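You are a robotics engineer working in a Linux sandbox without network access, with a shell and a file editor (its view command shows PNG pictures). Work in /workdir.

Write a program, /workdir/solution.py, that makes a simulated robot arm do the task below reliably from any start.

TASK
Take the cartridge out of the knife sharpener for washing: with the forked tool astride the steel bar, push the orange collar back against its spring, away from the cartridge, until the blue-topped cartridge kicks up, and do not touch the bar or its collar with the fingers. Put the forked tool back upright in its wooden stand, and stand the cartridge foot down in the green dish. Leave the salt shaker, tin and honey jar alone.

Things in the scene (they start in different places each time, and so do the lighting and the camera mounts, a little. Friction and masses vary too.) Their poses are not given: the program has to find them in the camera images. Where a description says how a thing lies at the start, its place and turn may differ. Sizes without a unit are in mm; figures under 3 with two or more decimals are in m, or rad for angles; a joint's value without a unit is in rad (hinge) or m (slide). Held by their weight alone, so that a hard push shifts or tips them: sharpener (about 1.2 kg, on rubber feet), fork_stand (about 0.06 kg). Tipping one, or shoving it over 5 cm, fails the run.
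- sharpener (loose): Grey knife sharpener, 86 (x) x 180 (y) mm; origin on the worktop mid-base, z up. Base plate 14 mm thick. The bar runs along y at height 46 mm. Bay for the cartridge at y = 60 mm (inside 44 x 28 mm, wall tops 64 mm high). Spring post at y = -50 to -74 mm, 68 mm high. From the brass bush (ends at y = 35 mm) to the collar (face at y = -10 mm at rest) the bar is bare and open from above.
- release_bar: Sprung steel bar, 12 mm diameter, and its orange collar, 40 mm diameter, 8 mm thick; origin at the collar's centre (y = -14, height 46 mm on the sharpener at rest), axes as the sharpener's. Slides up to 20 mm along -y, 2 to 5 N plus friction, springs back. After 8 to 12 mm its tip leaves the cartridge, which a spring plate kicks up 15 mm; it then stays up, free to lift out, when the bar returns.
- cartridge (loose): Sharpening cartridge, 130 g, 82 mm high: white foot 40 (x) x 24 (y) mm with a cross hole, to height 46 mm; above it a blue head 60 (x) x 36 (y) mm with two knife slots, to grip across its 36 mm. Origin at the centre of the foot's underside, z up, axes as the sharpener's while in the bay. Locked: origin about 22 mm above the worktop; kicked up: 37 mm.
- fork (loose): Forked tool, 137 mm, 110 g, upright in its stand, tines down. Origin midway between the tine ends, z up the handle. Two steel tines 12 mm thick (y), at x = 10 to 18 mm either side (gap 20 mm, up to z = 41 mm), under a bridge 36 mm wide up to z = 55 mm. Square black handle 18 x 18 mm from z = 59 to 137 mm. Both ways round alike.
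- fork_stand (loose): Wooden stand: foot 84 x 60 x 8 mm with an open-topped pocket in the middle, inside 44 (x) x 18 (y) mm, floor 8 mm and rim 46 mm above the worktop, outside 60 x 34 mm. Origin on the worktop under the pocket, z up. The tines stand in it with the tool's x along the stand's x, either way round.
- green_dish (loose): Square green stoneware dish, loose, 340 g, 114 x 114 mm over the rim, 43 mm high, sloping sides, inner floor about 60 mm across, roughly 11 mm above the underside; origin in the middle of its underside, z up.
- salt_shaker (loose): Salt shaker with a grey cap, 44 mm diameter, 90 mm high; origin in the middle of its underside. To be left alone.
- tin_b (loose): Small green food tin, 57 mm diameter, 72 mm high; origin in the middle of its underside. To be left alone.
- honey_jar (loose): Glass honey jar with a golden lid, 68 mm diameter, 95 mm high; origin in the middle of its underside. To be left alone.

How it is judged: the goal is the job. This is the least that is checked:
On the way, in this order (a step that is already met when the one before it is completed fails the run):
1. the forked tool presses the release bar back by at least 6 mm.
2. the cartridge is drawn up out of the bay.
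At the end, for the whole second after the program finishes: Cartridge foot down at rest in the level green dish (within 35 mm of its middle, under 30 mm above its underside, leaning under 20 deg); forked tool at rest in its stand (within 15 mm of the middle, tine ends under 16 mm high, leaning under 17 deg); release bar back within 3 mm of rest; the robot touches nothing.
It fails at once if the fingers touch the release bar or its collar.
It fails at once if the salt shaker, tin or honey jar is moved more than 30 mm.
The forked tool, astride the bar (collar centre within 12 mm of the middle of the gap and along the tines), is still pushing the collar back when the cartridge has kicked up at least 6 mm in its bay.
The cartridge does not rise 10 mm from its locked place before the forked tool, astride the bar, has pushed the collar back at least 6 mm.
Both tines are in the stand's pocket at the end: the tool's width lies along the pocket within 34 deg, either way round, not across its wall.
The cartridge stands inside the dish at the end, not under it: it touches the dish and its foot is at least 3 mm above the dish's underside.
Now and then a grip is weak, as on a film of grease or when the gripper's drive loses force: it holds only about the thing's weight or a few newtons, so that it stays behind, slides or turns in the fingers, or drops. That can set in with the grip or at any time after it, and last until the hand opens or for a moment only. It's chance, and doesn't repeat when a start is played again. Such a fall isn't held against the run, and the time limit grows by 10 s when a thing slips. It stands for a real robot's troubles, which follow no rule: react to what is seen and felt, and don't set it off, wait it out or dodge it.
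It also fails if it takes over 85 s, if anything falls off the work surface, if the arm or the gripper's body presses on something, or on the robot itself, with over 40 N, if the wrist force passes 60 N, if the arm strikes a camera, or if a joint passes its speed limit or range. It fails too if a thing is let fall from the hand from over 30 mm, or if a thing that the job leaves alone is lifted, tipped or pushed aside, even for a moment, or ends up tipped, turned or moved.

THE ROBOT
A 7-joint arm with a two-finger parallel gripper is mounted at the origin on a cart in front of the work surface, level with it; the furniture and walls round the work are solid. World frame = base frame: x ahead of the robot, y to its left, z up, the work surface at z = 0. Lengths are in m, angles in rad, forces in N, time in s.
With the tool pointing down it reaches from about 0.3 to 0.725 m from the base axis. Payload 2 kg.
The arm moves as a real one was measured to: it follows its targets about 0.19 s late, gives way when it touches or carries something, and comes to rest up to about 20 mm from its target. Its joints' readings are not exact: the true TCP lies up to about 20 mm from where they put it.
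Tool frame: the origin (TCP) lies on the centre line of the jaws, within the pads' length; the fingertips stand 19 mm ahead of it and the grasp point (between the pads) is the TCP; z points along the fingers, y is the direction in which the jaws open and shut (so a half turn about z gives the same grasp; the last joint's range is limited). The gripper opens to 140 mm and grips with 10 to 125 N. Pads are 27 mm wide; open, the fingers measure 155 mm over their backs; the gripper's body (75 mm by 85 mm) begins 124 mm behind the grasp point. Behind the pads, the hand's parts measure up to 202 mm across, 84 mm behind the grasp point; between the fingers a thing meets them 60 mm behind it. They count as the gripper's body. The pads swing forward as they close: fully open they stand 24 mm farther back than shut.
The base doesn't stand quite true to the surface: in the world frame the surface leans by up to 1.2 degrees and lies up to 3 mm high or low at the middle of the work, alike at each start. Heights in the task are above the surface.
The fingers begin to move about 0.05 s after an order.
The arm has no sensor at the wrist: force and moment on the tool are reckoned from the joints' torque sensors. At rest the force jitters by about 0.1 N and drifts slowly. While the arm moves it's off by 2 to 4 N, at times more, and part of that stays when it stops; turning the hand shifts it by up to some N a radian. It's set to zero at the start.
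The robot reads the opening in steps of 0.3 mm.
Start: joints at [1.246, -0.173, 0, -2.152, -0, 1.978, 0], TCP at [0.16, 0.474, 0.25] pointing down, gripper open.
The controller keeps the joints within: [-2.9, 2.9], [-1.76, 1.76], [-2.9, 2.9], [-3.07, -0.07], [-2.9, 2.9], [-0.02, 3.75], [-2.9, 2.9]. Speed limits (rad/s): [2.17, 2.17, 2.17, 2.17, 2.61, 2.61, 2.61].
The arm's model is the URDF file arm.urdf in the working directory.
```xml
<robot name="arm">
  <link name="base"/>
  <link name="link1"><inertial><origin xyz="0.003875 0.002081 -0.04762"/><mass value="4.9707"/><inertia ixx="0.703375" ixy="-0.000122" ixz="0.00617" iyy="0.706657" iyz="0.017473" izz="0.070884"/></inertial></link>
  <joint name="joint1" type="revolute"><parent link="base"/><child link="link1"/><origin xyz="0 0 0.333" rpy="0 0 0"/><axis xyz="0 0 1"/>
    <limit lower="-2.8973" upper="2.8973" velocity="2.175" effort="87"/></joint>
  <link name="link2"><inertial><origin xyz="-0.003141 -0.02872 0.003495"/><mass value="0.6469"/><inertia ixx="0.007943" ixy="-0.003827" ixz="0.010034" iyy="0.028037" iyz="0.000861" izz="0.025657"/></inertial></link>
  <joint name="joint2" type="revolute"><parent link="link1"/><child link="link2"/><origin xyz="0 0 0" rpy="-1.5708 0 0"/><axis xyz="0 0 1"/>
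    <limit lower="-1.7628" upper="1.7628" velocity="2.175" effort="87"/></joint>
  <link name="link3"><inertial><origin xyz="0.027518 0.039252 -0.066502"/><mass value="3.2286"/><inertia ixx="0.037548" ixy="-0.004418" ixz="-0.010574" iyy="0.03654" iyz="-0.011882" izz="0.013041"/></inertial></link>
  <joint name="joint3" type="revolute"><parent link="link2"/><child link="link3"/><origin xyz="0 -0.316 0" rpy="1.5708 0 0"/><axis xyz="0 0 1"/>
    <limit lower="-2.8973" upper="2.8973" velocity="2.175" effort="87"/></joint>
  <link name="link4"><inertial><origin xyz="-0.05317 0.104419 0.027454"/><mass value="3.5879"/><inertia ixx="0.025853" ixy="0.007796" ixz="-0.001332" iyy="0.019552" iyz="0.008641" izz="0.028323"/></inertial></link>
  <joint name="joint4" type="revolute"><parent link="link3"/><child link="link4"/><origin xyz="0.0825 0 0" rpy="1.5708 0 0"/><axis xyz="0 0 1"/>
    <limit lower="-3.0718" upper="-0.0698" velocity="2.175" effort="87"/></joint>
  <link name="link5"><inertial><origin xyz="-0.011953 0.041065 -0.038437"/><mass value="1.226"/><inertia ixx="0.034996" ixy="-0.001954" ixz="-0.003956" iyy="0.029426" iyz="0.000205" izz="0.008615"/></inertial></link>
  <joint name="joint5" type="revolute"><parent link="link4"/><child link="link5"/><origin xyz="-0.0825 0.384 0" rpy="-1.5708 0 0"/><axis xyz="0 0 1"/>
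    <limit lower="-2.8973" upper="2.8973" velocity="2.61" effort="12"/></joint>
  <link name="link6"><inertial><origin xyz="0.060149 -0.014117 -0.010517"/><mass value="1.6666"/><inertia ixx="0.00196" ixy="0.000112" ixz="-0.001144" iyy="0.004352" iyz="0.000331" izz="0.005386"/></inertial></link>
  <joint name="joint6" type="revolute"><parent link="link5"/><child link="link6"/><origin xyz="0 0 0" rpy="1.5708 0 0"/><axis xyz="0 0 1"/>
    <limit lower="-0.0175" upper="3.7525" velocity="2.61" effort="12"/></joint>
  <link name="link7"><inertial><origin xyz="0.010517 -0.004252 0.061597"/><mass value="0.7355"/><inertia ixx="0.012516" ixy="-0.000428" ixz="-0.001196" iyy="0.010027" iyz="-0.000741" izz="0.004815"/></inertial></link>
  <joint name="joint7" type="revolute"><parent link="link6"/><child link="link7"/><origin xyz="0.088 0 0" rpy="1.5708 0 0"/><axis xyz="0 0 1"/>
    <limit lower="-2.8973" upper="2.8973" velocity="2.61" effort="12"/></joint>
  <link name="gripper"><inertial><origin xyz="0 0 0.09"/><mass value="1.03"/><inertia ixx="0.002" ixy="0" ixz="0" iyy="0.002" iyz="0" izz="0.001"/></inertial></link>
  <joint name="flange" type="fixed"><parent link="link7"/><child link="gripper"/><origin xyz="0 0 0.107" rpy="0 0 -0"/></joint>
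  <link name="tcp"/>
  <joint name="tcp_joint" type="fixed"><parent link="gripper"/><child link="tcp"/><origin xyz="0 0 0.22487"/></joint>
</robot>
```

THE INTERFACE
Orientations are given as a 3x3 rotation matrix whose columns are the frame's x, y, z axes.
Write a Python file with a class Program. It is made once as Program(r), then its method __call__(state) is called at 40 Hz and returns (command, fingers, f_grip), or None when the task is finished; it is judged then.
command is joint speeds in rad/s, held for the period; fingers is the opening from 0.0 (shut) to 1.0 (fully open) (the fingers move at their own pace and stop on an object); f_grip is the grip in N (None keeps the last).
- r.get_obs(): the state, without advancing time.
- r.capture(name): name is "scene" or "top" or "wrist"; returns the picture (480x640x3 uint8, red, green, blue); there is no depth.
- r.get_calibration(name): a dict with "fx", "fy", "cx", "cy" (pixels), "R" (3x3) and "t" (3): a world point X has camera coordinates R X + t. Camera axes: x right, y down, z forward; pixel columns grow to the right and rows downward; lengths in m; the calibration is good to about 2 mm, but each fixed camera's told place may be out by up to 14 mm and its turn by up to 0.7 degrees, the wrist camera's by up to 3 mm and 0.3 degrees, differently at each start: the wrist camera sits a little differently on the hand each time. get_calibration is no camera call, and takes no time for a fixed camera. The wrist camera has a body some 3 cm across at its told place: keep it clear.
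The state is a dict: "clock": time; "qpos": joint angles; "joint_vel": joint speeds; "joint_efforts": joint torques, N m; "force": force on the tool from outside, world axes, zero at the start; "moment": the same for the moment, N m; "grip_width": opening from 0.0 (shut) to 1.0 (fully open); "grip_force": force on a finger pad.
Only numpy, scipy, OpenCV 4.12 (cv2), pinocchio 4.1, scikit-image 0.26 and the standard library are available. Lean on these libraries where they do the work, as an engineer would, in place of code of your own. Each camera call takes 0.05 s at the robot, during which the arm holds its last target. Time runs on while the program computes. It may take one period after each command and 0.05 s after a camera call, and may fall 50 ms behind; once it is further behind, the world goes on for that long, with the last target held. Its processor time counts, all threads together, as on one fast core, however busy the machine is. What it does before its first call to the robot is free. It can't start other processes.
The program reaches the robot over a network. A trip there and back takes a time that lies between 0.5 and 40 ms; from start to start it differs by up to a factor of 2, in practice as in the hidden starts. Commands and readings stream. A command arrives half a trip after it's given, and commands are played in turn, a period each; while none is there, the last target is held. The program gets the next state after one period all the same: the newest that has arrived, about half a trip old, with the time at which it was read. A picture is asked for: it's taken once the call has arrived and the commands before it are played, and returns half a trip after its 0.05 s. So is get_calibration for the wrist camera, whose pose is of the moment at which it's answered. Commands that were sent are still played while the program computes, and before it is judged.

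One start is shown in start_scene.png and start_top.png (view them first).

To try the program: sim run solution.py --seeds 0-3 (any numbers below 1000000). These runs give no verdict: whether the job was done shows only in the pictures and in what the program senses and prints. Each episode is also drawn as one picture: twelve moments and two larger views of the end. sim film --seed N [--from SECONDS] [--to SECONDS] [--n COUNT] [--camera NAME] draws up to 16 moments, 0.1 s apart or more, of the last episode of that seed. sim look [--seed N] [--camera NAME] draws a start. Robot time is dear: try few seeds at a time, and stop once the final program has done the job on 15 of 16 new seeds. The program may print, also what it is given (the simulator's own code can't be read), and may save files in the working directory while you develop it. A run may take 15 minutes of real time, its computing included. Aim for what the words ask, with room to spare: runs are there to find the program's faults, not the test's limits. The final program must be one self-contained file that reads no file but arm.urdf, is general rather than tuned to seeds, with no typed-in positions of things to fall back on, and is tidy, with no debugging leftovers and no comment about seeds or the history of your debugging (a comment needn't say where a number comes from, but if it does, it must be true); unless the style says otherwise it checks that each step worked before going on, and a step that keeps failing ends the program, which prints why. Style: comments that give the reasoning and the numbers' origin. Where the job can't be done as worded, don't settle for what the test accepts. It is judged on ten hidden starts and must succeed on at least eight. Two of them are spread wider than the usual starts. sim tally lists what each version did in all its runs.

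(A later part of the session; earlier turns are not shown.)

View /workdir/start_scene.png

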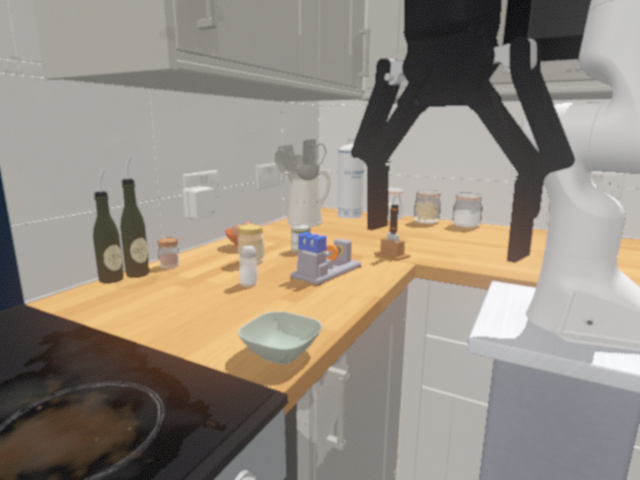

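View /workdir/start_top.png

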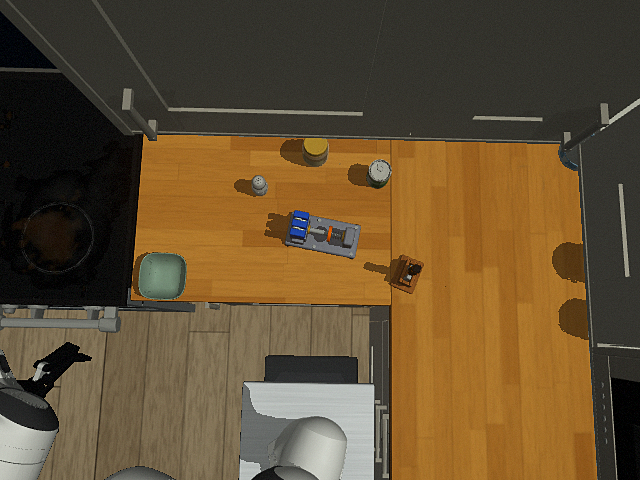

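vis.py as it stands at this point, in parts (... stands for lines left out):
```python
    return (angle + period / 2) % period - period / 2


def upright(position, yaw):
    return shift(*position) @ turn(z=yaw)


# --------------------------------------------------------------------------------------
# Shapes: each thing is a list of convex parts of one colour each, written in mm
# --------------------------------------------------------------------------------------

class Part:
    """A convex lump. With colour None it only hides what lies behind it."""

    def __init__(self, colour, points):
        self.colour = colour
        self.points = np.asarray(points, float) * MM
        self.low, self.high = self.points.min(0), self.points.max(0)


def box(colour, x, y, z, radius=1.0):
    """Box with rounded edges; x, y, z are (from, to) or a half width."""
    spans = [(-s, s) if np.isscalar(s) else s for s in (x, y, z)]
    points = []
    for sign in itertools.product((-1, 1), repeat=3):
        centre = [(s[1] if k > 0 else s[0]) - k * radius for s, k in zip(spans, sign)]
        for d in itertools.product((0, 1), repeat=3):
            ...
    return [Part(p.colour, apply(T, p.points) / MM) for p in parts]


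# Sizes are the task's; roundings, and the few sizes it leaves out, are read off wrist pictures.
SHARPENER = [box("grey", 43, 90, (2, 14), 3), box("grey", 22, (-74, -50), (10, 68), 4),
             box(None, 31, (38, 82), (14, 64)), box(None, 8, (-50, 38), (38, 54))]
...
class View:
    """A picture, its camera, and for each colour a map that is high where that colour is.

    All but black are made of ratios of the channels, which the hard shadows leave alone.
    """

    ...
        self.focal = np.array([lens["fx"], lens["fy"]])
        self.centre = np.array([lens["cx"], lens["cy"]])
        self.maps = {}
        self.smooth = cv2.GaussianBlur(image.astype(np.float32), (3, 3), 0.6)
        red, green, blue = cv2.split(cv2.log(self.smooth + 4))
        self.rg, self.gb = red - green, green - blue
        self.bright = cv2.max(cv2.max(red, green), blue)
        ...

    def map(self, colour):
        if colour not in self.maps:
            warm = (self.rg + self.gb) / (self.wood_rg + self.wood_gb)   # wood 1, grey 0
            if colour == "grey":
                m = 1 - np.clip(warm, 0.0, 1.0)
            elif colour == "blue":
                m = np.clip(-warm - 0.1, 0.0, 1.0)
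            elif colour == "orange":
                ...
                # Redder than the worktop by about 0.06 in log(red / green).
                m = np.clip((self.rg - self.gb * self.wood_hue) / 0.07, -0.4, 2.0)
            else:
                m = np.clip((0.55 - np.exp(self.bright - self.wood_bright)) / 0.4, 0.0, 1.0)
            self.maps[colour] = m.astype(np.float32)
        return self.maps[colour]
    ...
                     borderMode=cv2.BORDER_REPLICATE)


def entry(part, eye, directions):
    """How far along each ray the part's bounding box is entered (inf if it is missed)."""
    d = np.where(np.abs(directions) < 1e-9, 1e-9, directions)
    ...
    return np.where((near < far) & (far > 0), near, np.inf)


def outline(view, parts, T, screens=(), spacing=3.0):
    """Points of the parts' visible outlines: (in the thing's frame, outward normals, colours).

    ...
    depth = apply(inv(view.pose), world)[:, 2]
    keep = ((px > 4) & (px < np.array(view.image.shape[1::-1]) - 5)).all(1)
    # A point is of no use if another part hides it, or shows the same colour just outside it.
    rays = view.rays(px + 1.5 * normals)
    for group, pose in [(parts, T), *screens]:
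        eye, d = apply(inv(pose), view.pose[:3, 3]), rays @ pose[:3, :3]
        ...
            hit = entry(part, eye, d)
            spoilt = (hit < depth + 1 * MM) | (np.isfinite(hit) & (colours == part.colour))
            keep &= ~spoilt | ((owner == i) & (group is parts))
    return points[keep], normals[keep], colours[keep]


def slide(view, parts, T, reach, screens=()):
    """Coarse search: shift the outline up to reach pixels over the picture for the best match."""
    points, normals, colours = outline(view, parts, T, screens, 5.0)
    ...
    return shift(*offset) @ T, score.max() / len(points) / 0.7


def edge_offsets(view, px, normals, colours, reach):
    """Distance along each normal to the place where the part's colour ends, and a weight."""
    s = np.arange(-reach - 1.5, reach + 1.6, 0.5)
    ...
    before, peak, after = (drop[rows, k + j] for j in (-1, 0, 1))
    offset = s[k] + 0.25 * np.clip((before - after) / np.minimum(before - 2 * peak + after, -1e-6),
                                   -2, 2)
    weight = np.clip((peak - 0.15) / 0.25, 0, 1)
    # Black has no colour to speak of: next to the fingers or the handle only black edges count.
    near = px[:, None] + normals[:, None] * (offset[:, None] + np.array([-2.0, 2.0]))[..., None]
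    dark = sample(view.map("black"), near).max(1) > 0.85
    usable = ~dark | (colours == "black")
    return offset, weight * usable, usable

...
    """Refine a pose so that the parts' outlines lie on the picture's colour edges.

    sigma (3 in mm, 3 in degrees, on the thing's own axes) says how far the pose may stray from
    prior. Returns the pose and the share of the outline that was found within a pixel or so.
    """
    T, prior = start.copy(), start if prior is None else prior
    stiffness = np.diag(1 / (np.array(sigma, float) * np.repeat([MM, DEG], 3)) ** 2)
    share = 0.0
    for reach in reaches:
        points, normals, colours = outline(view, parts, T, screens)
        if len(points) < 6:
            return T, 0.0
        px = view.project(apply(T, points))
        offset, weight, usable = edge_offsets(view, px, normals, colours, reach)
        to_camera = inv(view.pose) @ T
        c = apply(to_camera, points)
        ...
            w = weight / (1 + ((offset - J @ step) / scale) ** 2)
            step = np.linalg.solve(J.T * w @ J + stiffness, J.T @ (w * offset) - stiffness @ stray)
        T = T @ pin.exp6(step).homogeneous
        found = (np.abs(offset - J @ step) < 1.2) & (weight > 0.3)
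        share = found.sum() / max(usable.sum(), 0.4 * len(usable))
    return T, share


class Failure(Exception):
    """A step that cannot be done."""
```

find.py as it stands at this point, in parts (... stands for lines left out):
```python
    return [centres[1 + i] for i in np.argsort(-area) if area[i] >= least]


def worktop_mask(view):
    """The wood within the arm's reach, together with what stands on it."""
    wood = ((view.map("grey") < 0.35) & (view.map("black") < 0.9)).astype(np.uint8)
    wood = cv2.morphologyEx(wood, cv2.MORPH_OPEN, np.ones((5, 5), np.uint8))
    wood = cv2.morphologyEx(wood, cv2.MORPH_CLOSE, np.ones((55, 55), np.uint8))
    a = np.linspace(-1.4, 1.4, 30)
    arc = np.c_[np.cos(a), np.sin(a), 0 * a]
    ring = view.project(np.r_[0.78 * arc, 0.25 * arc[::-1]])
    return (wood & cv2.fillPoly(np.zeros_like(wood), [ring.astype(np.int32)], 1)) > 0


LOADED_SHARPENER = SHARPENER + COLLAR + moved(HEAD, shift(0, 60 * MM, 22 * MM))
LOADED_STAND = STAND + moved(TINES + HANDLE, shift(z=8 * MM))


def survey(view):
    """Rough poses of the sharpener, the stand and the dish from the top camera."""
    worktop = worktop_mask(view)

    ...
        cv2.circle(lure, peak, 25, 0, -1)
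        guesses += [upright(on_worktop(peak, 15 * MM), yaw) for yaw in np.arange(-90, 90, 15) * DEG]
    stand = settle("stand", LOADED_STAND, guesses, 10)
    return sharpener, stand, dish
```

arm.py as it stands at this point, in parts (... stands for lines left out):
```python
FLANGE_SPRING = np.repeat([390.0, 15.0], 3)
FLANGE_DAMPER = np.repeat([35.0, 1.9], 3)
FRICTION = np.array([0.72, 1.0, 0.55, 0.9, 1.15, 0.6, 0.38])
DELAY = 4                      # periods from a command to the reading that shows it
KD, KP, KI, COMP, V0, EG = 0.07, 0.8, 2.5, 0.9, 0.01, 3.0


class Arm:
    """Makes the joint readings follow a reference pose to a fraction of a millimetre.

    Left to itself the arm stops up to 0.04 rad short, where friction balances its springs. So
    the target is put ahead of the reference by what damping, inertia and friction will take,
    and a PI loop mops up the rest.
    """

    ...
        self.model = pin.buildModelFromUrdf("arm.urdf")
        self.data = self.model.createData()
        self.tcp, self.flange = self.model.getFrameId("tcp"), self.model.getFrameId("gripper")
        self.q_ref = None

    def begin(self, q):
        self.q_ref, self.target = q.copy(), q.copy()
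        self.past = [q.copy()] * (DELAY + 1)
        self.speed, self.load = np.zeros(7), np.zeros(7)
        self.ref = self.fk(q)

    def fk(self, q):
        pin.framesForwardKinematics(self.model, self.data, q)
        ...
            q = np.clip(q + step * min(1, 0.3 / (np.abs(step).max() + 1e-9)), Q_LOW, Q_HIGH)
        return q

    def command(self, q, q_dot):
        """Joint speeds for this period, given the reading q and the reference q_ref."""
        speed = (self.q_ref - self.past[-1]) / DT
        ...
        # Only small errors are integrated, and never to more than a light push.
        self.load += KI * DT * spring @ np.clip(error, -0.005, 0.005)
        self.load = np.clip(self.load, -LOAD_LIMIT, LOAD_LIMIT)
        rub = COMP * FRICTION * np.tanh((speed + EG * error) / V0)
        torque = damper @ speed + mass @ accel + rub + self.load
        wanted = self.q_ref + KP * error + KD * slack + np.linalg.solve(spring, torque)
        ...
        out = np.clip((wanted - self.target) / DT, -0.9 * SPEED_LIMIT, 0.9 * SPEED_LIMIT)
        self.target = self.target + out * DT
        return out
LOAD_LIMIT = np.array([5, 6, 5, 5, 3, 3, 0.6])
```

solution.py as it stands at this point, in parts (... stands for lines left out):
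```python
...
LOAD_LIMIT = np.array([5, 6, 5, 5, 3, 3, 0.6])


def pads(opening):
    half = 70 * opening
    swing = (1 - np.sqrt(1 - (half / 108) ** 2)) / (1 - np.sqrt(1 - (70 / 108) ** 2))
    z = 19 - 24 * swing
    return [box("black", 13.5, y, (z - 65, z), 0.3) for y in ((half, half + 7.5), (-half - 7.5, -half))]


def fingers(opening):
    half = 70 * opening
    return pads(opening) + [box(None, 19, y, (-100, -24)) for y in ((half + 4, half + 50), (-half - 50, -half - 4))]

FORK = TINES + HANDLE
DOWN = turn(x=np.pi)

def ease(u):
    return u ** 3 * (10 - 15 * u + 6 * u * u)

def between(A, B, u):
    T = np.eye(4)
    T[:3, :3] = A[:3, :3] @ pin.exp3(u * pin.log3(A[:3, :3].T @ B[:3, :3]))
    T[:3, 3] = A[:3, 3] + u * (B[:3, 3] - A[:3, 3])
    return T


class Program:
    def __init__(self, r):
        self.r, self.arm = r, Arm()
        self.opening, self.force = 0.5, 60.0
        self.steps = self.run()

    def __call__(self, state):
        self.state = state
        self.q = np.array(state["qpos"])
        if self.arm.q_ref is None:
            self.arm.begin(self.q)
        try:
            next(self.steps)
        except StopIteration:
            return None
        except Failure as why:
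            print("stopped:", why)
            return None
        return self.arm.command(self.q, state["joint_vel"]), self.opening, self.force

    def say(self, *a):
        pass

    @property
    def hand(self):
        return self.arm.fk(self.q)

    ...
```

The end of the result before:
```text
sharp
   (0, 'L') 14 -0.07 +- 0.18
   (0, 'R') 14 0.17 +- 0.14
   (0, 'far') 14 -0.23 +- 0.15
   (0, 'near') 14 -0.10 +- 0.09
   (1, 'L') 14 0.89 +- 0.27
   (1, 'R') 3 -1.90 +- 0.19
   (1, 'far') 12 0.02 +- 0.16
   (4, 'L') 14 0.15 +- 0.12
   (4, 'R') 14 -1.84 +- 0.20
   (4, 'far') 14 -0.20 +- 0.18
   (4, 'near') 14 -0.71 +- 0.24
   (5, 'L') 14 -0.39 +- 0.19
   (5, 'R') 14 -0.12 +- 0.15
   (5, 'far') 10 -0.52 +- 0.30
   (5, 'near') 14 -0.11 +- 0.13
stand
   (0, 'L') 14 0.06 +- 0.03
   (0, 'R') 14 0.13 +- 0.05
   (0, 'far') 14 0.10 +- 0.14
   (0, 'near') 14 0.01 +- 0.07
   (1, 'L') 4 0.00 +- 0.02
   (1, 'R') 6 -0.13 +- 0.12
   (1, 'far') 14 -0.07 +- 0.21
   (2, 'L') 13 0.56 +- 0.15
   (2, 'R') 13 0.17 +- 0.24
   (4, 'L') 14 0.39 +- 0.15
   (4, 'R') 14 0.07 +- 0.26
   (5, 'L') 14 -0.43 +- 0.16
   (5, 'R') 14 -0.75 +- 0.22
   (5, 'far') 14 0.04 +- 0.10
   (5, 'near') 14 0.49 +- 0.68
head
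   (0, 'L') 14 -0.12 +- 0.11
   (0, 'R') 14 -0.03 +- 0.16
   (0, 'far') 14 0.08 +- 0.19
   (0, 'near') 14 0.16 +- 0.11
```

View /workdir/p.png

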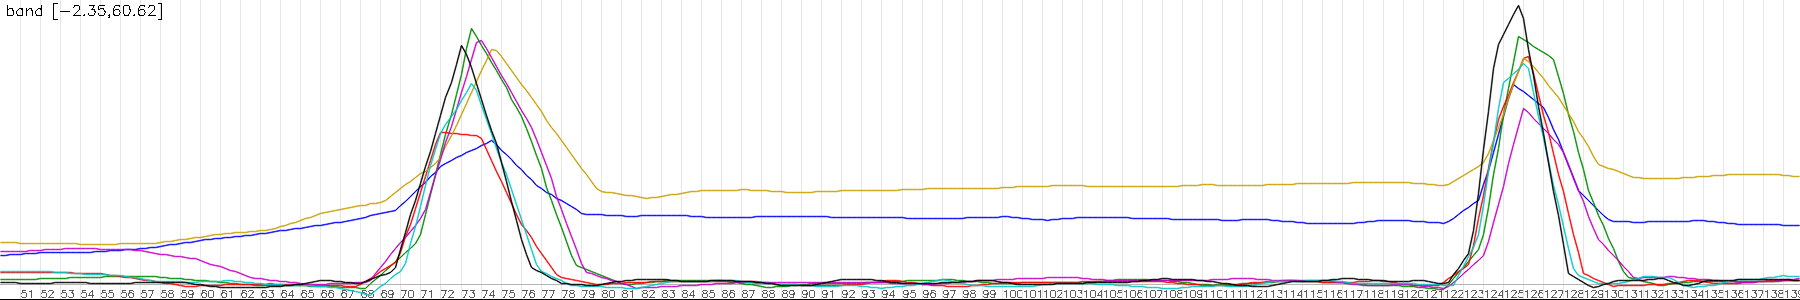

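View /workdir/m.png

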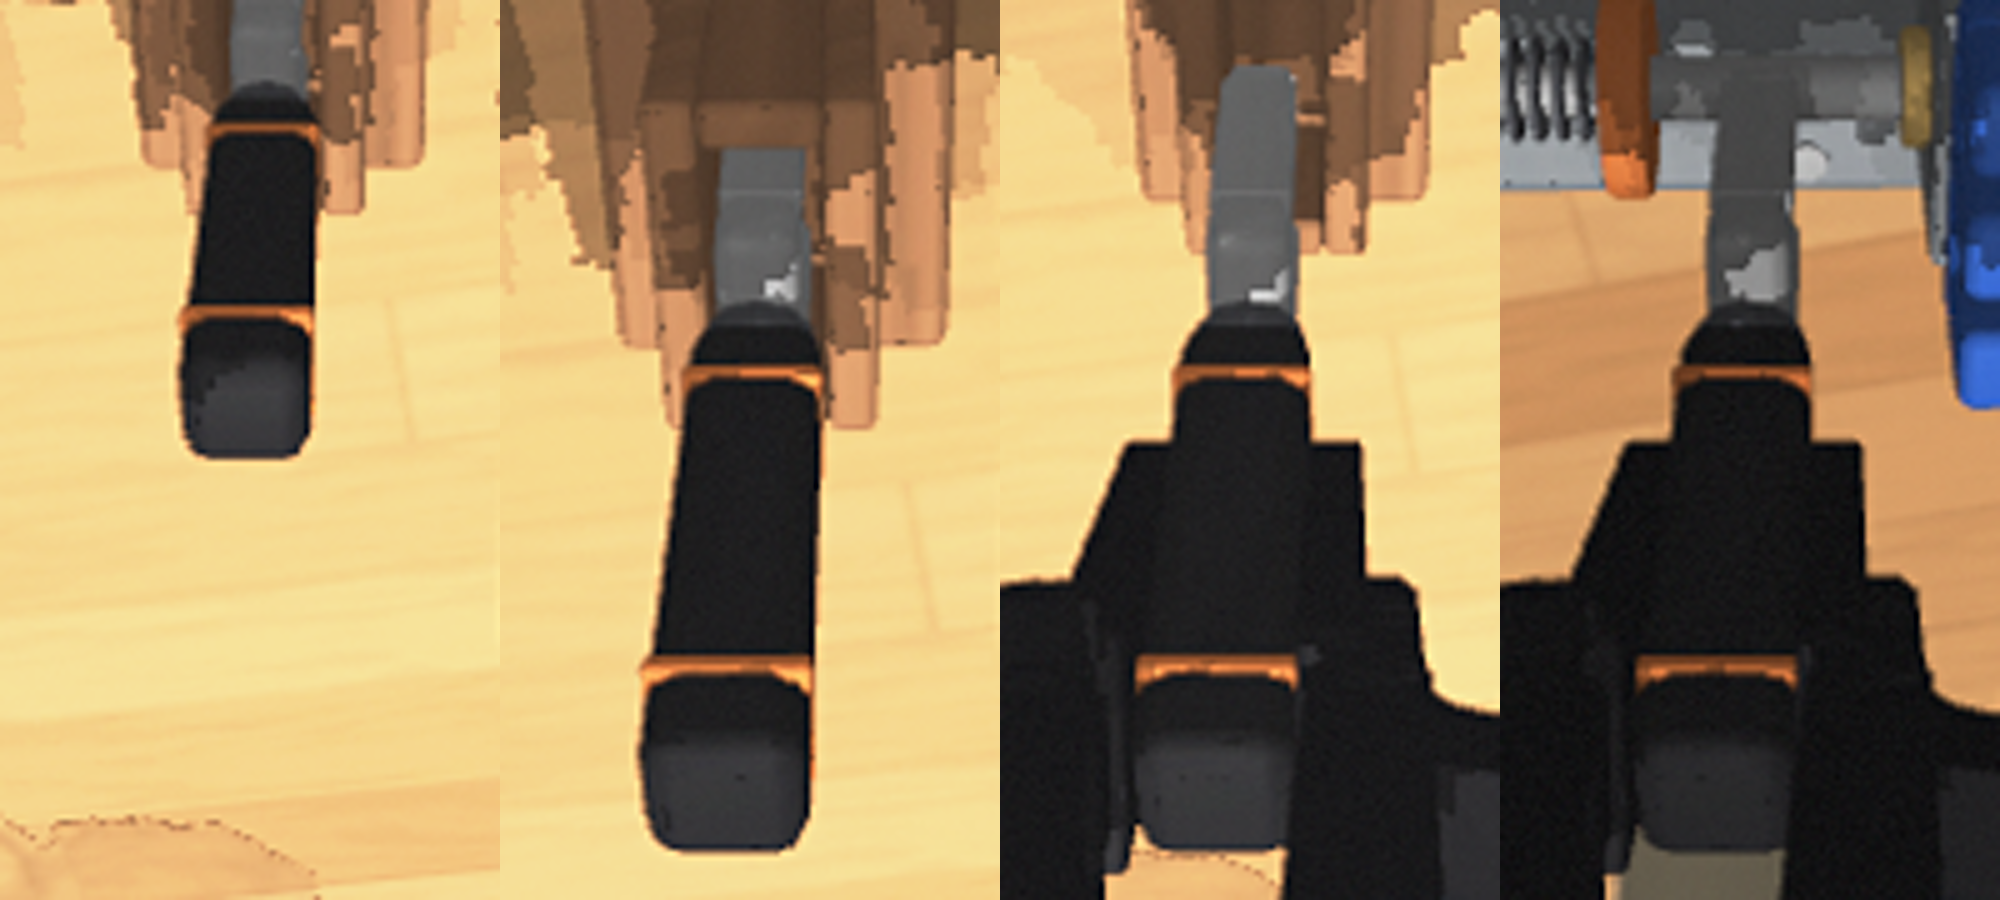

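```bash
cd /workdir; cat > head.py <<'E'
"""Take the cartridge out of the knife sharpener and stand it in the green dish.

The top camera gives rough places. Camera and joint errors add up to some 40 mm, and the fork
has only 3 to 4 mm of play, so everything fine is measured by the wrist camera from close by:
the outlines of the things' known shapes are fitted to the picture. The held thing is measured
in the same pictures, which cancels most errors and shows when it has slipped.

The work is a loop that picks the next step from where the fork and the cartridge are. A step
that goes wrong raises Setback and the loop picks again; one that keeps failing ends the program.
"""
import itertools
from collections import Counter, deque, namedtuple

import cv2
import numpy as np
import pinocchio as pin

cv2.setNumThreads(1)      # all threads' time is charged, so more of them gain nothing
MM = 1e-3
DEG = np.pi / 180


class Setback(Exception):
    """A step went wrong, but may be tried again."""


class Failure(Exception):
    """The job cannot be finished."""
E
python3 - <<'E'
s=open('vis.py').read()
s=s[:s.index('\n\nclass Failure')]
s=s.replace('''def upright(position, yaw):
    return shift(*position) @ turn(z=yaw)
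''','''def upright(position, yaw):
    return shift(*position) @ turn(z=yaw)


def gap(A, B):
    """Distance and angle between two poses."""
    return (np.linalg.norm(A[:3, 3] - B[:3, 3]),
            np.linalg.norm(pin.log3(A[:3, :3].T @ B[:3, :3])))


def between(A, B, u):
    T = np.eye(4)
    T[:3, :3] = A[:3, :3] @ pin.exp3(u * pin.log3(A[:3, :3].T @ B[:3, :3]))
    T[:3, 3] = A[:3, 3] + u * (B[:3, 3] - A[:3, 3])
    return T


def camera_pose(calibration):
    T = np.eye(4)
    T[:3, :3], T[:3, 3] = calibration["R"], calibration["t"]
    return inv(T)
''')
a=s.index('def box(');b=s.index('def disc(')
s=s[:a]+'''ROUNDING = np.array([d for d in itertools.product((0, 1), repeat=3) if any(d)], float)
ROUNDING /= np.linalg.norm(ROUNDING, axis=1)[:, None]
CORNERS = np.array(list(itertools.product((-1, 1), repeat=3)))


def box(colour, x, y, z, radius=0.0):
    """Box with rounded edges; x, y, z are (from, to) or a half width."""
    low, high = np.transpose([(-s, s) if np.isscalar(s) else s for s in (x, y, z)])
    inset = radius * (1 - ROUNDING) if radius else np.zeros((1, 3))
    points = (low + high) / 2 + CORNERS[:, None] * ((high - low) / 2 - inset)
    return Part(colour, points.reshape(-1, 3))


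'''+s[b:]
a=s.index('# Sizes are');b=s.index('# ----',a)
s=s[:a]+'''def pads(opening):
    """The finger pads in the tool frame. They swing on an arc, 24 mm back when fully open."""
    half = 70 * opening
    tip = 19 - 24 * (108 - np.sqrt(108 ** 2 - half ** 2)) / (108 - np.sqrt(108 ** 2 - 70 ** 2))
    return [box("black", 13.5, sorted((side * half, side * (half + 7.5))), (tip - 65, tip))
            for side in (-1, 1)]


def gripper(opening):
    """Pads, links and palm: all of the hand that can hide something from its camera."""
    half = 70 * opening
    links = [box("black", 16, sorted((side * inner, side * outer)), z) for side in (-1, 1)
             for inner, outer, z in [(half + 4, half + 16, (-60, -20)),
                                     (half + 4, half + 36, (-75, -42)),
                                     (0.6 * half + 6, 0.6 * half + 60, (-125, -62))]]
    return pads(opening) + links + [box("black", 38, 43, (-200, -124))]


# Sizes are the task's; roundings, and the few sizes it leaves out, are read off wrist pictures.
SHARPENER = [box("grey", 43, 90, (2, 14), 3), box("grey", 22, (-74, -50), (10, 68), 3),
             box(None, 31, (38, 82), (14, 64)), box(None, 8, (-50, 38), (38, 54))]
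COLLAR = [disc("orange", 19.6, (-18, -11), 46)]
HEAD = [box("blue", 30, 18, (46, 82), 2.5)]
FOOT = [box("white", 20, 12, (0, 46), 2)]
STAND = [box("brown", 42, 30, (0, 8), 2), box("brown", 30, 17, (8, 46), 1)]
TINES = [box("grey", (-18, -10), 6, (0, 42), 1), box("grey", (10, 18), 6, (0, 42), 1),
         box("grey", 18, 6.4, (41, 55), 2)]
HANDLE = [box("black", 9, 9, (60, 137), 3.5)]
# Two orange bands ring the handle; each is a strip on each of its four faces.
BANDS = [strip for z in (73.5, 125) for quarter in range(4) for strip in moved(
    [box("band", (9.4, 9.5), 6, (z - 2, z + 2))], turn(z=quarter * np.pi / 2))]
DISH = [bowl("green", [(57, 42), (56, 39), (32, 0)], 3.6)]

# A thing that is carried: its shape, the colour that shows best where it sits in the hand, the
# height at which it is gripped, and its width there along its x and y.
Thing = namedtuple("Thing", "name parts marker grip_height widths")
FORK = Thing("fork", TINES + HANDLE + BANDS, "band", 102 * MM, (18 * MM, 18 * MM))
CARTRIDGE = Thing("cartridge", HEAD + FOOT, "blue", 64 * MM, (60 * MM, 36 * MM))

# Where things belong, in the frames of the sharpener, the stand and the dish (from the task).
LOCKED = shift(0, 60 * MM, 22 * MM)
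KICKED = shift(0, 60 * MM, 37 * MM)
POCKET = shift(z=8 * MM)
DISH_FLOOR = shift(z=11 * MM)
LOADED_SHARPENER = SHARPENER + COLLAR + moved(HEAD, LOCKED)
LOADED_STAND = STAND + moved(TINES + HANDLE, POCKET)


'''+s[b:]
s=s.replace('''    All but black are made of ratios of the channels, which the hard shadows leave alone.''','''    Most maps are made of ratios of the channels, which the hard shadows leave alone.''')
s=s.replace('''            elif colour == "blue":''','''            elif colour == "white":
                # Grey, but neither blue nor green, and the brighter the better.
                tint = np.abs(warm - 0.1) + 3 * np.clip(self.gb - self.rg - 0.03, 0, 1)
                m = np.clip(1 - tint, 0, 1) * np.minimum(1.3 * light, 1.2)
            elif colour == "band":
                m = np.clip(light * (1 - np.exp(-self.rg)) / 0.2, 0.0, 2.0)
            elif colour == "blue":''')
s=s.replace('''# wood 1, grey 0
''','''# wood 1, grey 0
            light = np.exp(self.bright - self.wood_bright)               # wood 1, black 0.1
''').replace("(0.55 - np.exp(self.bright - self.wood_bright))","(0.55 - light)")
s=s.replace('''        self.smooth = cv2.GaussianBlur(image.astype(np.float32), (3, 3), 0.6)
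        red, green, blue = cv2.split(cv2.log(self.smooth + 4))''','''        smooth = cv2.GaussianBlur(image.astype(np.float32), (3, 3), 0.6)
        red, green, blue = cv2.split(cv2.log(smooth + 4))''')
a=s.index('def entry(');b=s.index('def outline(')
s=s[:a]+'''def entry(parts, eye, directions):
    """How far along each ray (rows) each part's bounding box is entered; inf if it is missed."""
    d = np.where(np.abs(directions) < 1e-9, 1e-9, directions).T[:, :, None]
    a = (np.array([p.low for p in parts]) - eye).T[:, None] / d
    b = (np.array([p.high for p in parts]) - eye).T[:, None] / d
    near, far = np.minimum(a, b).max(0), np.maximum(a, b).min(0)
    return np.where((near < far) & (far > 0), near, np.inf)


'''+s[b:]
a=s.index('    rays = view.rays(px + 1.5');b=s.index('    return points[keep]')
s=s[:a]+'''    rays = view.rays(np.r_[px + 0.1 * normals, px + 1.5 * normals])
    for i, (group, pose) in enumerate([(parts, T), *screens]):
        on, beside = np.split(entry(group, apply(inv(pose), view.pose[:3, 3]),
                                    rays @ pose[:3, :3]), 2)
        alike = colours[:, None] == np.array([str(p.colour) for p in group])
        alike[colours == "band"] = False
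        spoilt = (on < depth[:, None]) | (np.isfinite(beside) & alike)
        if i == 0:
            spoilt[np.arange(len(owner)), owner] = False
        keep &= ~spoilt.any(1)
'''+s[b:]
a=s.index('def slide(');b=s.index('def edge_offsets(')
s=s[:a]+'''def contrast(view, pixels, normals, colours):
    """Score of placings of an outline (points x placings x 2): 1 for each point on a clear edge."""
    score = np.zeros(pixels.shape[1])
    for colour in set(colours):
        at, n = pixels[colours == colour], 2 * normals[colours == colour, None]
        step = sample(view.map(colour), at - n) - sample(view.map(colour), at + n)
        score += np.clip(step / 0.7, -0.4, 1).sum(0)
    return score


def slide(view, parts, T, reach, screens=()):
    """Coarse search: shift the outline up to reach pixels over the picture for the best match."""
    points, normals, colours = outline(view, parts, T, screens, 5.0)
    if len(points) == 0:
        return T, 0.0
    steps = np.arange(-reach, reach + 1, 2.0)
    grid = np.stack(np.meshgrid(steps, steps), -1).reshape(-1, 2)
    score = contrast(view, view.project(apply(T, points))[:, None] + grid, normals, colours)
    depth = apply(inv(view.pose) @ T, points)[:, 2].mean()
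    offset = view.pose[:3, :2] @ (grid[score.argmax()] / view.focal * depth)
    return shift(*offset) @ T, score.max()


'''+s[b:]
s=s.replace('''    weight = np.clip((peak - 0.15) / 0.25, 0, 1)
''','''    # Blur lets the bright surroundings eat into dark things by about this much.
    offset += 0.5 * (colours == "black") + 0.3 * (colours == "blue")
    weight = np.clip((peak - 0.15) / 0.25, 0, 1)
''').replace('''only black edges count.''','''colour edges are false.''').replace('''usable = ~dark | (colours == "black")''','''usable = ~dark | np.isin(colours, ("black", "band", "blue"))''')
s=s.replace('''    share = 0.0
    for reach in reaches:''','''    for reach in reaches:''').replace("offset, weight, usable = edge_offsets(view, px, normals, colours, reach)","offset, weight, _ = edge_offsets(view, px, normals, colours, reach)")
a=s.index('        found = (np.abs(offset - J')
s=s[:a]+'''    return T, agreement(view, parts, T, screens)


def agreement(view, parts, T, screens=(), only=None):
    """Share of the visible outline (of one colour, if given) that lies on an edge."""
    points, normals, colours = outline(view, parts, T, screens)
    if only is not None:
        points, normals, colours = (a[colours == only] for a in (points, normals, colours))
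    if len(points) < 6:
        return 0.0
    offset, weight, usable = edge_offsets(view, view.project(apply(T, points)), normals, colours, 2)
    return ((np.abs(offset) < 1.3) & (weight > 0.3)).sum() / max(usable.sum(), 0.4 * len(usable))
'''
s=s.replace("prior. Returns the pose and the share of the outline that was found within a pixel or so.","prior. Returns the pose and the share of the outline that agrees with the picture.")
open('vis.py','w').write(s)

s=open('find.py').read()
s=s.replace('''LOADED_SHARPENER = SHARPENER + COLLAR + moved(HEAD, shift(0, 60 * MM, 22 * MM))
LOADED_STAND = STAND + moved(TINES + HANDLE, shift(z=8 * MM))


''','')
s=s.replace('''"""Rough poses of the sharpener, the stand and the dish from the top camera."""''','''"""From the top camera: rough poses of sharpener, stand and dish, and the clutter's points."""''')
s=s.replace('''    return sharpener, stand, dish
''','''
    # Whatever else is not wood is taken for one of the jars.
    other = np.uint8(worktop & (view.map("grey") > 0.45))
    for parts, T in ((LOADED_SHARPENER, sharpener), (LOADED_STAND, stand), (DISH, dish)):
        paint(other, view, parts, T, 6)
    rows, columns = np.nonzero(cv2.morphologyEx(other, cv2.MORPH_OPEN, np.ones((4, 4), np.uint8)))
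    clutter = view.at_height(np.c_[columns, rows], 60 * MM)
    return sharpener, stand, dish, clutter


def find_in_hand(view, thing, T, hand, screens):
    """Pose of a thing that was at T and may since have slid and turned between the pads."""
    points, normals, colours = outline(view, thing.parts, T, screens, 4.0)
    axis = T[:3, 2]
    across = np.cross(hand[:3, 1], axis)
    # It can slide until its top leaves the pads, or sideways by half a pad's width.
    slips = np.array([a * across - s * axis for a in np.arange(-10, 11, 2) * MM
                      for s in np.arange(-20, 56, 2.5) * MM])
    hits = []
    for angle in np.arange(-45, 46, 2.5) * DEG:
        turned = hand @ turn(y=angle) @ inv(hand) @ T
        px = view.project((apply(turned, points)[:, None] + slips).reshape(-1, 3))
        score = contrast(view, px.reshape(len(points), -1, 2), normals, colours)
        hits.append((score.max(), shift(*slips[score.argmax()]) @ turned))
    hits.sort(key=lambda hit: -hit[0])
    fits = [fit(view, thing.parts, guess, pinched(inv(hand) @ T, 10, 8), None, screens, (3, 2, 2))[0]
            for _, guess in hits[:5]]
    return max(fits, key=lambda F: slide(view, thing.parts, F, 0, screens)[1])


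def pinched(held, mm, degrees):
    """Freedom for fit of a thing between the pads: it slides in their plane and turns in it."""
    jaw = np.abs(held[1, :3]) > 0.7
    return np.r_[np.where(jaw, 0.7, mm), np.where(jaw, degrees, 0.3)]


def find_fallen(view, thing, level, screens):
    """Pose of a thing that may lie, lean or stand anywhere in the picture, or None."""
    if thing is FORK:
        mask, middle = np.uint8(view.map("black") > 0.7), 98 * MM
        for parts, pose in screens[:1]:
            paint(mask, view, parts, pose, 8)
        # The handle is black, near its orange bands, and thicker than seams and shadows' rims.
        mask = cv2.morphologyEx(mask, cv2.MORPH_OPEN, np.ones((6, 6), np.uint8))
        mask = cv2.morphologyEx(mask, cv2.MORPH_CLOSE, np.ones((7, 7), np.uint8))
        mask &= cv2.dilate(np.uint8(view.map("orange") > 0.7), np.ones((71, 71), np.uint8))
        attitudes = [turn(x=a * DEG) for a in (0, 20, 40, 60, 75, 90, 110)] + [
            turn(y=a * DEG) for a in (25, 50, 75, 90)]
    else:
        mask, middle = np.uint8(view.map("blue") > 0.45), 64 * MM
        mask = cv2.morphologyEx(mask, cv2.MORPH_CLOSE, np.ones((7, 7), np.uint8))
        attitudes = [turn(x=a * DEG) for a in (0, 30, 60, 87, 120, 180)] + [
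            turn(y=a * DEG) for a in (30, 60, 87)]
    body = [p for p in thing.parts if p.colour != "band"]
    corners = np.vstack([p.points for p in body])
    centres = [c for c in blobs(mask & worktop_mask(view), 150)][:3]
    hits = []
    for centre, attitude, yaw in itertools.product(centres, attitudes, np.arange(0, 360, 15) * DEG):
        T = turn(z=yaw) @ attitude @ shift(z=-middle)
        T = shift(*view.at_height(centre, level - apply(T, corners)[:, 2].min())[0]) @ T
        hits.append(slide(view, body, T, 6))
    hits.sort(key=lambda hit: -hit[1])
    # It may rest on something, so its distance from the camera is left free.
    fits = [fit(view, thing.parts, T, [25, 25, 25, 12, 12, 12], None, screens, (6, 5, 4, 3, 2, 2))
            for T, _ in hits[:10]]
    fits = [T for T, share in fits if share > 0.5 and apply(T, corners)[:, 2].min() > level - 0.02]
    return max(fits, key=lambda T: slide(view, thing.parts, T, 0, screens)[1], default=None)
''')
s=s.replace('''def worktop_mask(''','''def paint(mask, view, parts, T, margin):
    """Clear the mask where the parts are seen, and for margin pixels around."""
    for part in parts:
        hull = cv2.convexHull(view.project(apply(T, part.points)).astype(np.int32))
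        cv2.fillConvexPoly(mask, hull, 0)
        cv2.polylines(mask, [hull], True, 0, 2 * margin)


def worktop_mask(''')
s=s.replace('''    ring = view.project(np.r_[0.78 * arc, 0.25 * arc[::-1]])
    return (wood & cv2.fillPoly(np.zeros_like(wood), [ring.astype(np.int32)], 1)) > 0''','''    pixels = np.dstack(np.meshgrid(np.arange(0, 640, 8), np.arange(0, 480, 8))).reshape(-1, 2) + 4
    x, y, _ = view.at_height(pixels, 0.0).T
    near = ((np.hypot(x, y) < 0.78) & (x > 0.15)).reshape(60, 80)
    return (wood > 0) & near.repeat(8, 0).repeat(8, 1)''').replace('''    a = np.linspace(-1.4, 1.4, 30)
    arc = np.c_[np.cos(a), np.sin(a), 0 * a]
''','')
open('find.py','w').write(s)

s=open('arm.py').read()
s=s.replace("LOAD_LIMIT = np.array([5, 6, 5, 5, 3, 3, 0.6])\n","")
s=s.replace('''DELAY = 4                      # periods from a command to the reading that shows it
KD, KP, KI, COMP, V0, EG = 0.07, 0.8, 2.5, 0.9, 0.01, 3.0
''','''DELAY = 4                      # periods from a command to the reading that shows it
# Gains tuned on that model, to stay calm with a period more or less of delay.
KP, KD, KI = 0.8, 0.07, 2.5
LOAD_LIMIT = np.array([5, 6, 5, 5, 3, 3, 0.6])     # N m: about 8 N at the tool
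''')
s=s.replace("rub = COMP * FRICTION * np.tanh((speed + EG * error) / V0)","# Making up for a little less than the friction keeps the joints from hunting.\n        rub = 0.9 * FRICTION * np.tanh((speed + 3 * error) / 0.01)")
s=s.replace("to a fraction of a millimetre","to about a millimetre").replace("and a PI loop","and a PID loop")
s=s.replace('''        self.q_ref = None

    def begin(self, q):
        self.q_ref, self.target = q.copy(), q.copy()
        self.past = [q.copy()] * (DELAY + 1)
        self.speed, self.load = np.zeros(7), np.zeros(7)
        self.ref = self.fk(q)
''','''        self.target, self.load = None, np.zeros(7)

    def hold(self, q):
        """Make q the reference, at rest."""
        if self.target is None:
            self.target = q.copy()
        self.q_ref, self.past, self.speed = q.copy(), [q.copy()] * (DELAY + 1), np.zeros(7)

    @property
    def ref(self):
        return self.fk(self.q_ref)
''')
s=s.replace('''    def command(''','''    def solve(self, T):
        """Joint angles for T from the usual posture, or None if it is out of reach."""
        base = np.arctan2(T[1, 3], T[0, 3])
        q = self.ik(T, np.array([base, 0, 0, -2.2, 0, 2.2, wrap(base - yaw_of(T), 2 * np.pi)]), 25)
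        distance, angle = gap(self.fk(q), T)
        return q if distance < 1 * MM and angle < 0.5 * DEG else None

    def balls(self, q):
        """Centres and radii of balls that roughly cover gripper body, camera, wrist and forearm."""
        hand = self.fk(q)
        elbow, wrist = self.data.oMi[4].translation, self.data.oMi[5].translation
        on_hand = np.array([(0, 0, -150, 52), (0, 0, -200, 52), (-82, -12, -205, 28),
                            (0, 0, -260, 52), (35, -35, -255, 42), (0, 0, -345, 60)]) * MM
        forearm = [elbow + u * (wrist - elbow) for u in (0, 0.5, 0.75, 1)]
        return np.r_[apply(hand, on_hand[:, :3]), forearm], np.r_[on_hand[:, 3], [0.07] * 4]

    def command(''')
open('arm.py','w').write(s)
E
cat > plan.py <<'E'


# --------------------------------------------------------------------------------------
# Planning a grasp on a thing that has fallen
# --------------------------------------------------------------------------------------

# The wall cabinets, triangulated from the two fixed cameras: underside, front, and the handles'.
CABINET_Z, CABINET_X, CABINET_HANDLE_X = 0.42, 0.605, 0.57
DOWN = turn(x=np.pi)


def grasp_on(thing, slant, quarter=0):
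    """Tool pose in the thing's frame: from its top end, slanted towards the camera's side."""
    return shift(z=thing.grip_height) @ turn(z=quarter * np.pi / 2) @ turn(y=-slant) @ DOWN


def slant_for(*poses):
    """Slant of the hand that keeps the wrist out from under the cabinets at these places.

    The wrist bulges 0.08 m forward, 0.26 m up the hand. Slant costs accuracy, since errors of
    distance from the camera then become sideways errors, so no more is used than is needed.
    """
    excess = max(T[0, 3] for T in poses) + 0.08 + 0.02 - CABINET_HANDLE_X
    return np.clip(np.arcsin(np.clip(excess / 0.26, 0, 1)), 8 * DEG, 28 * DEG)


class Terrain:
    """Height map of the worktop with the things on it, to keep hand and arm clear of."""

    CELL, ORIGIN = 2.5 * MM, np.array([0.0, -0.8])

    def __init__(self, level, things, dish, clutter):
        self.level = level
        top = np.zeros((640, 400), np.float32)
        for x, y in self.cells(clutter):
            top[y, x] = 0.1                                    # the tallest jar is 95 mm
        top = cv2.dilate(top, np.ones((17, 17)))               # their places are rough
        for half, z in [(57, 43), (50, 34), (44, 24), (36, 14)]:
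            cv2.fillConvexPoly(top, self.footprint(bowl(None, [(half, 0)], 3.6), dish), z * MM)
        for parts, T in things:
            for part in parts:
                patch = cv2.fillConvexPoly(np.zeros_like(top), self.footprint(part, T), part.high[2])
                top = np.maximum(top, patch)
        self.close, self.wide = cv2.dilate(top, np.ones((3, 3))), cv2.dilate(top, np.ones((31, 31)))

    def cells(self, points):
        return np.clip((points[:, :2] - self.ORIGIN) / self.CELL + 0.5, 0, (399, 639)).astype(np.int32)

    def footprint(self, part, T):
        return cv2.convexHull(self.cells(apply(T, part.points)))

    def room(self, points, wide=False):
        """Height of the points over what is under them (or, if wide, within 40 mm of that)."""
        x, y = self.cells(points).T
        return points[:, 2] - self.level - (self.wide if wide else self.close)[y, x]

    def admits(self, arm, q):
        centres, radii = arm.balls(q)
        x, _, z = centres.T
        to_cabinet = np.hypot(np.maximum(CABINET_X - x, 0), np.maximum(CABINET_Z - z, 0))
        to_handles = np.hypot(np.maximum(CABINET_HANDLE_X - x, 0), np.maximum(CABINET_Z + 0.04 - z, 0))
        to_column = np.hypot(*centres[:6, :2].T) - 0.1
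        # Beyond x = 0.74 bottles and a jug stand at the wall; joint 6 under 1 rad folds the hand
        # against the forearm.
        return (q[5] > 1.0 and (to_column > radii[:6]).all() and (x + radii < 0.8).all()
                and (np.minimum(to_cabinet, to_handles) > radii + 0.005).all()
                and (self.room(centres, wide=True) > radii).all())

    def admits_swing(self, arm, q0, q1):
        return all(self.admits(arm, q0 + u * (q1 - q0)) for u in np.linspace(0.15, 1, 7))


def finger_points(opening):
    """Points along the edges of the pads and links, in the tool frame."""
    edges = [np.linspace(p.points[i], p.points[j], 6) for p in gripper(opening)[:-1]
             for i, j in itertools.combinations(range(8), 2) if i ^ j in (1, 2, 4)]
    return np.vstack(edges)


def descent(arm, terrain, hand, start):
    """Joint angles at carrying height over hand, if the arm can go there and straight down."""
    q = arm.solve(hand)
    if q is None:
        return None
    for z in np.linspace(hand[2, 3], max(hand[2, 3], terrain.level + 0.24), 6):
        T = shift(z=z - hand[2, 3]) @ hand
        below, q = q, arm.ik(T, q, 5)
        if np.abs(q - below).max() > 0.3 or gap(arm.fk(q), T)[0] > MM or not terrain.admits(arm, q):
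            return None
    return q if terrain.admits_swing(arm, start, q) else None


def grasps(terrain, thing, pose, slants):
    """Tool poses that pinch the thing with the fingers clear of all else, and their openings."""
    spot = apply(pose, [0, 0, thing.grip_height])
    for slant, quarter in itertools.product(slants, range(4)):
        hand = pose @ grasp_on(thing, slant, quarter)
        if hand[2, 2] > -np.cos(58 * DEG) or abs(hand[2, 1]) > np.sin(35 * DEG):
            continue
        width = thing.widths[1 - quarter % 2]
        opening = (width + 22 * MM) / 0.14
        points = apply(hand, np.r_[finger_points(opening), finger_points(width / 0.14)])
        # The hand is raised until it is clear; the pads must still reach past the thing's axis.
        rise = max(0.0, 2.5 * MM - terrain.room(points).min())
        if points[:, 2].min() + rise < spot[2] - 4 * MM:
            yield shift(z=rise) @ hand, opening


def plan_move(arm, terrain, thing, pose, goals, slants):
    """The least awkward grasp with which the thing can be taken from pose to one of goals.

    Returns (tool pose, opening, joint angles over it, goal), or None.
    """
    best, least = None, np.inf
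    for hand, opening in grasps(terrain, thing, pose, slants):
        q = descent(arm, terrain, hand, arm.q_ref)
        if q is None:
            continue
        for goal in goals:
            there = goal @ inv(pose) @ hand
            if there[2, 2] > -np.cos(66 * DEG):
                continue
            q_there = descent(arm, terrain, there, q)
            if q_there is not None:
                cost = (lean_of(hand @ DOWN) ** 2 + lean_of(there @ DOWN) ** 2
                        + 0.15 * (np.abs(q - arm.q_ref).max() + np.abs(q_there - q).max()))
                if cost < least:
                    best, least = (hand, opening, q, goal), cost
    return best
E
cat > t.py <<'E'
exec(''.join(open(f+'.py').read() for f in 'head vis find arm plan'.split()))
from dbg import *
import time
A=Arm()
# nominal posture check
for x,y in [(.40,.1),(.42,-.1),(.45,0),(.3,-.37),(.6,.36)]:
  for sl in (8,20,28):
    print(x,y,sl,[np.round(q[[1,3,4,5]],2) if q is not None else None for q in [A.solve(upright((x,y,z),.4)@grasp_on(FORK,sl*DEG)) for z in (.02,.14)]])
rng=np.random.default_rng(0);res=Counter()
for s in range(30):
    im,k=pickle.load(open(f'd/start_{s}.pkl','rb'))['top'];v=View(im,k,campose(k));sh,st,di,cl=survey(v)
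    te=Terrain(0,[(LOADED_SHARPENER,sh),(STAND,st)],di,cl)
    if s<6: cv2.imwrite(f'te{s}.png',(te.close.T[::-1,::-1]*2000).astype(np.uint8))
    for i in range(6):
      for th,end in((FORK,st),(CARTRIDGE,di)):
        u=rng.random();p=sh[:3,3]*u+end[:3,3]*(1-u);yaw=rng.uniform(-np.pi,np.pi)
        T=upright(p+(0,0,.009 if th is FORK else .018),yaw)@turn(z=np.pi/2)@turn(x=np.pi/2)
        if (te.room(apply(T,np.vstack([q.points for q in th.parts])))<-.001).any(): continue
        A.hold(A.solve(upright(p+(0,0,.15),0)@grasp_on(FORK,slant_for(T))))
        goals=[st@POCKET@turn(z=a) for a in (0,np.pi)] if th is FORK else [di@DISH_FLOOR@turn(z=a) for a in np.arange(8)*np.pi/4]
        t=time.time();r=plan_move(A,te,th,T,goals,np.array([10,25,35,45,55,65])*DEG)
        res[th.name,round(abs(yaw)/DEG/45),r is not None]+=1
print(time.time()-t)
for k in sorted(res):print(k,res[k])
grid([cv2.imread(f'te{s}.png') for s in range(6)],3)
E
python3 t.py; rm te?.png
```

View /workdir/m.png

```text
0.4 0.1 8 [array([-0.4 , -2.77,  0.04,  2.51]), array([-0.58, -2.58,  0.03,  2.14])]
0.4 0.1 20 [array([-0.54, -2.98,  0.16,  2.78]), array([-0.78, -2.8 ,  0.09,  2.36])]
0.4 0.1 28 [None, array([-0.91, -2.94,  0.16,  2.5 ])]
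0.42 -0.1 8 [array([-0.31, -2.68,  0.14,  2.47]), array([-0.49, -2.5 ,  0.1 ,  2.12])]
0.42 -0.1 20 [array([-0.41, -2.83,  0.49,  2.64]), array([-0.62, -2.67,  0.32,  2.27])]
0.42 -0.1 28 [array([-0.44, -2.89,  0.82,  2.69]), array([-0.7 , -2.76,  0.51,  2.34])]
0.45 0 8 [array([-0.27, -2.65,  0.1 ,  2.5 ]), array([-0.44, -2.47,  0.07,  2.15])]
0.45 0 20 [array([-0.38, -2.83,  0.39,  2.75]), array([-0.61, -2.67,  0.23,  2.36])]
0.45 0 28 [array([-0.41, -2.91,  0.79,  2.88]), array([-0.7 , -2.8 ,  0.39,  2.5 ])]
0.3 -0.37 8 [array([-0.12, -2.46,  0.19,  2.36]), array([-0.27, -2.28,  0.15,  2.04])]
0.3 -0.37 20 [array([-0.11, -2.48,  0.49,  2.34]), array([-0.28, -2.33,  0.39,  2.04])]
0.3 -0.37 28 [array([-0.09, -2.47,  0.67,  2.28]), array([-0.27, -2.34,  0.54,  2.01])]
0.6 0.36 8 [array([ 0.42, -1.76, -0.03,  2.31]), array([ 0.32, -1.59, -0.02,  2.05])]
0.6 0.36 20 [array([ 0.3 , -2.04, -0.12,  2.68]), array([ 0.15, -1.92, -0.08,  2.41])]
0.6 0.36 28 [array([ 0.26, -2.19, -0.29,  2.92]), array([ 0.07, -2.1 , -0.16,  2.65])]
1.1520264148712158
('cartridge', 0, False) 5
('cartridge', 1, False) 15
('cartridge', 2, False) 4
('cartridge', 2, True) 3
('cartridge', 3, False) 6
('cartridge', 3, True) 7
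('cartridge', 4, False) 3
('fork', 0, False) 2
('fork', 1, False) 10
('fork', 2, True) 7
('fork', 3, False) 7
('fork', 3, True) 7
('fork', 4, False) 5
('fork', 4, True) 2
```

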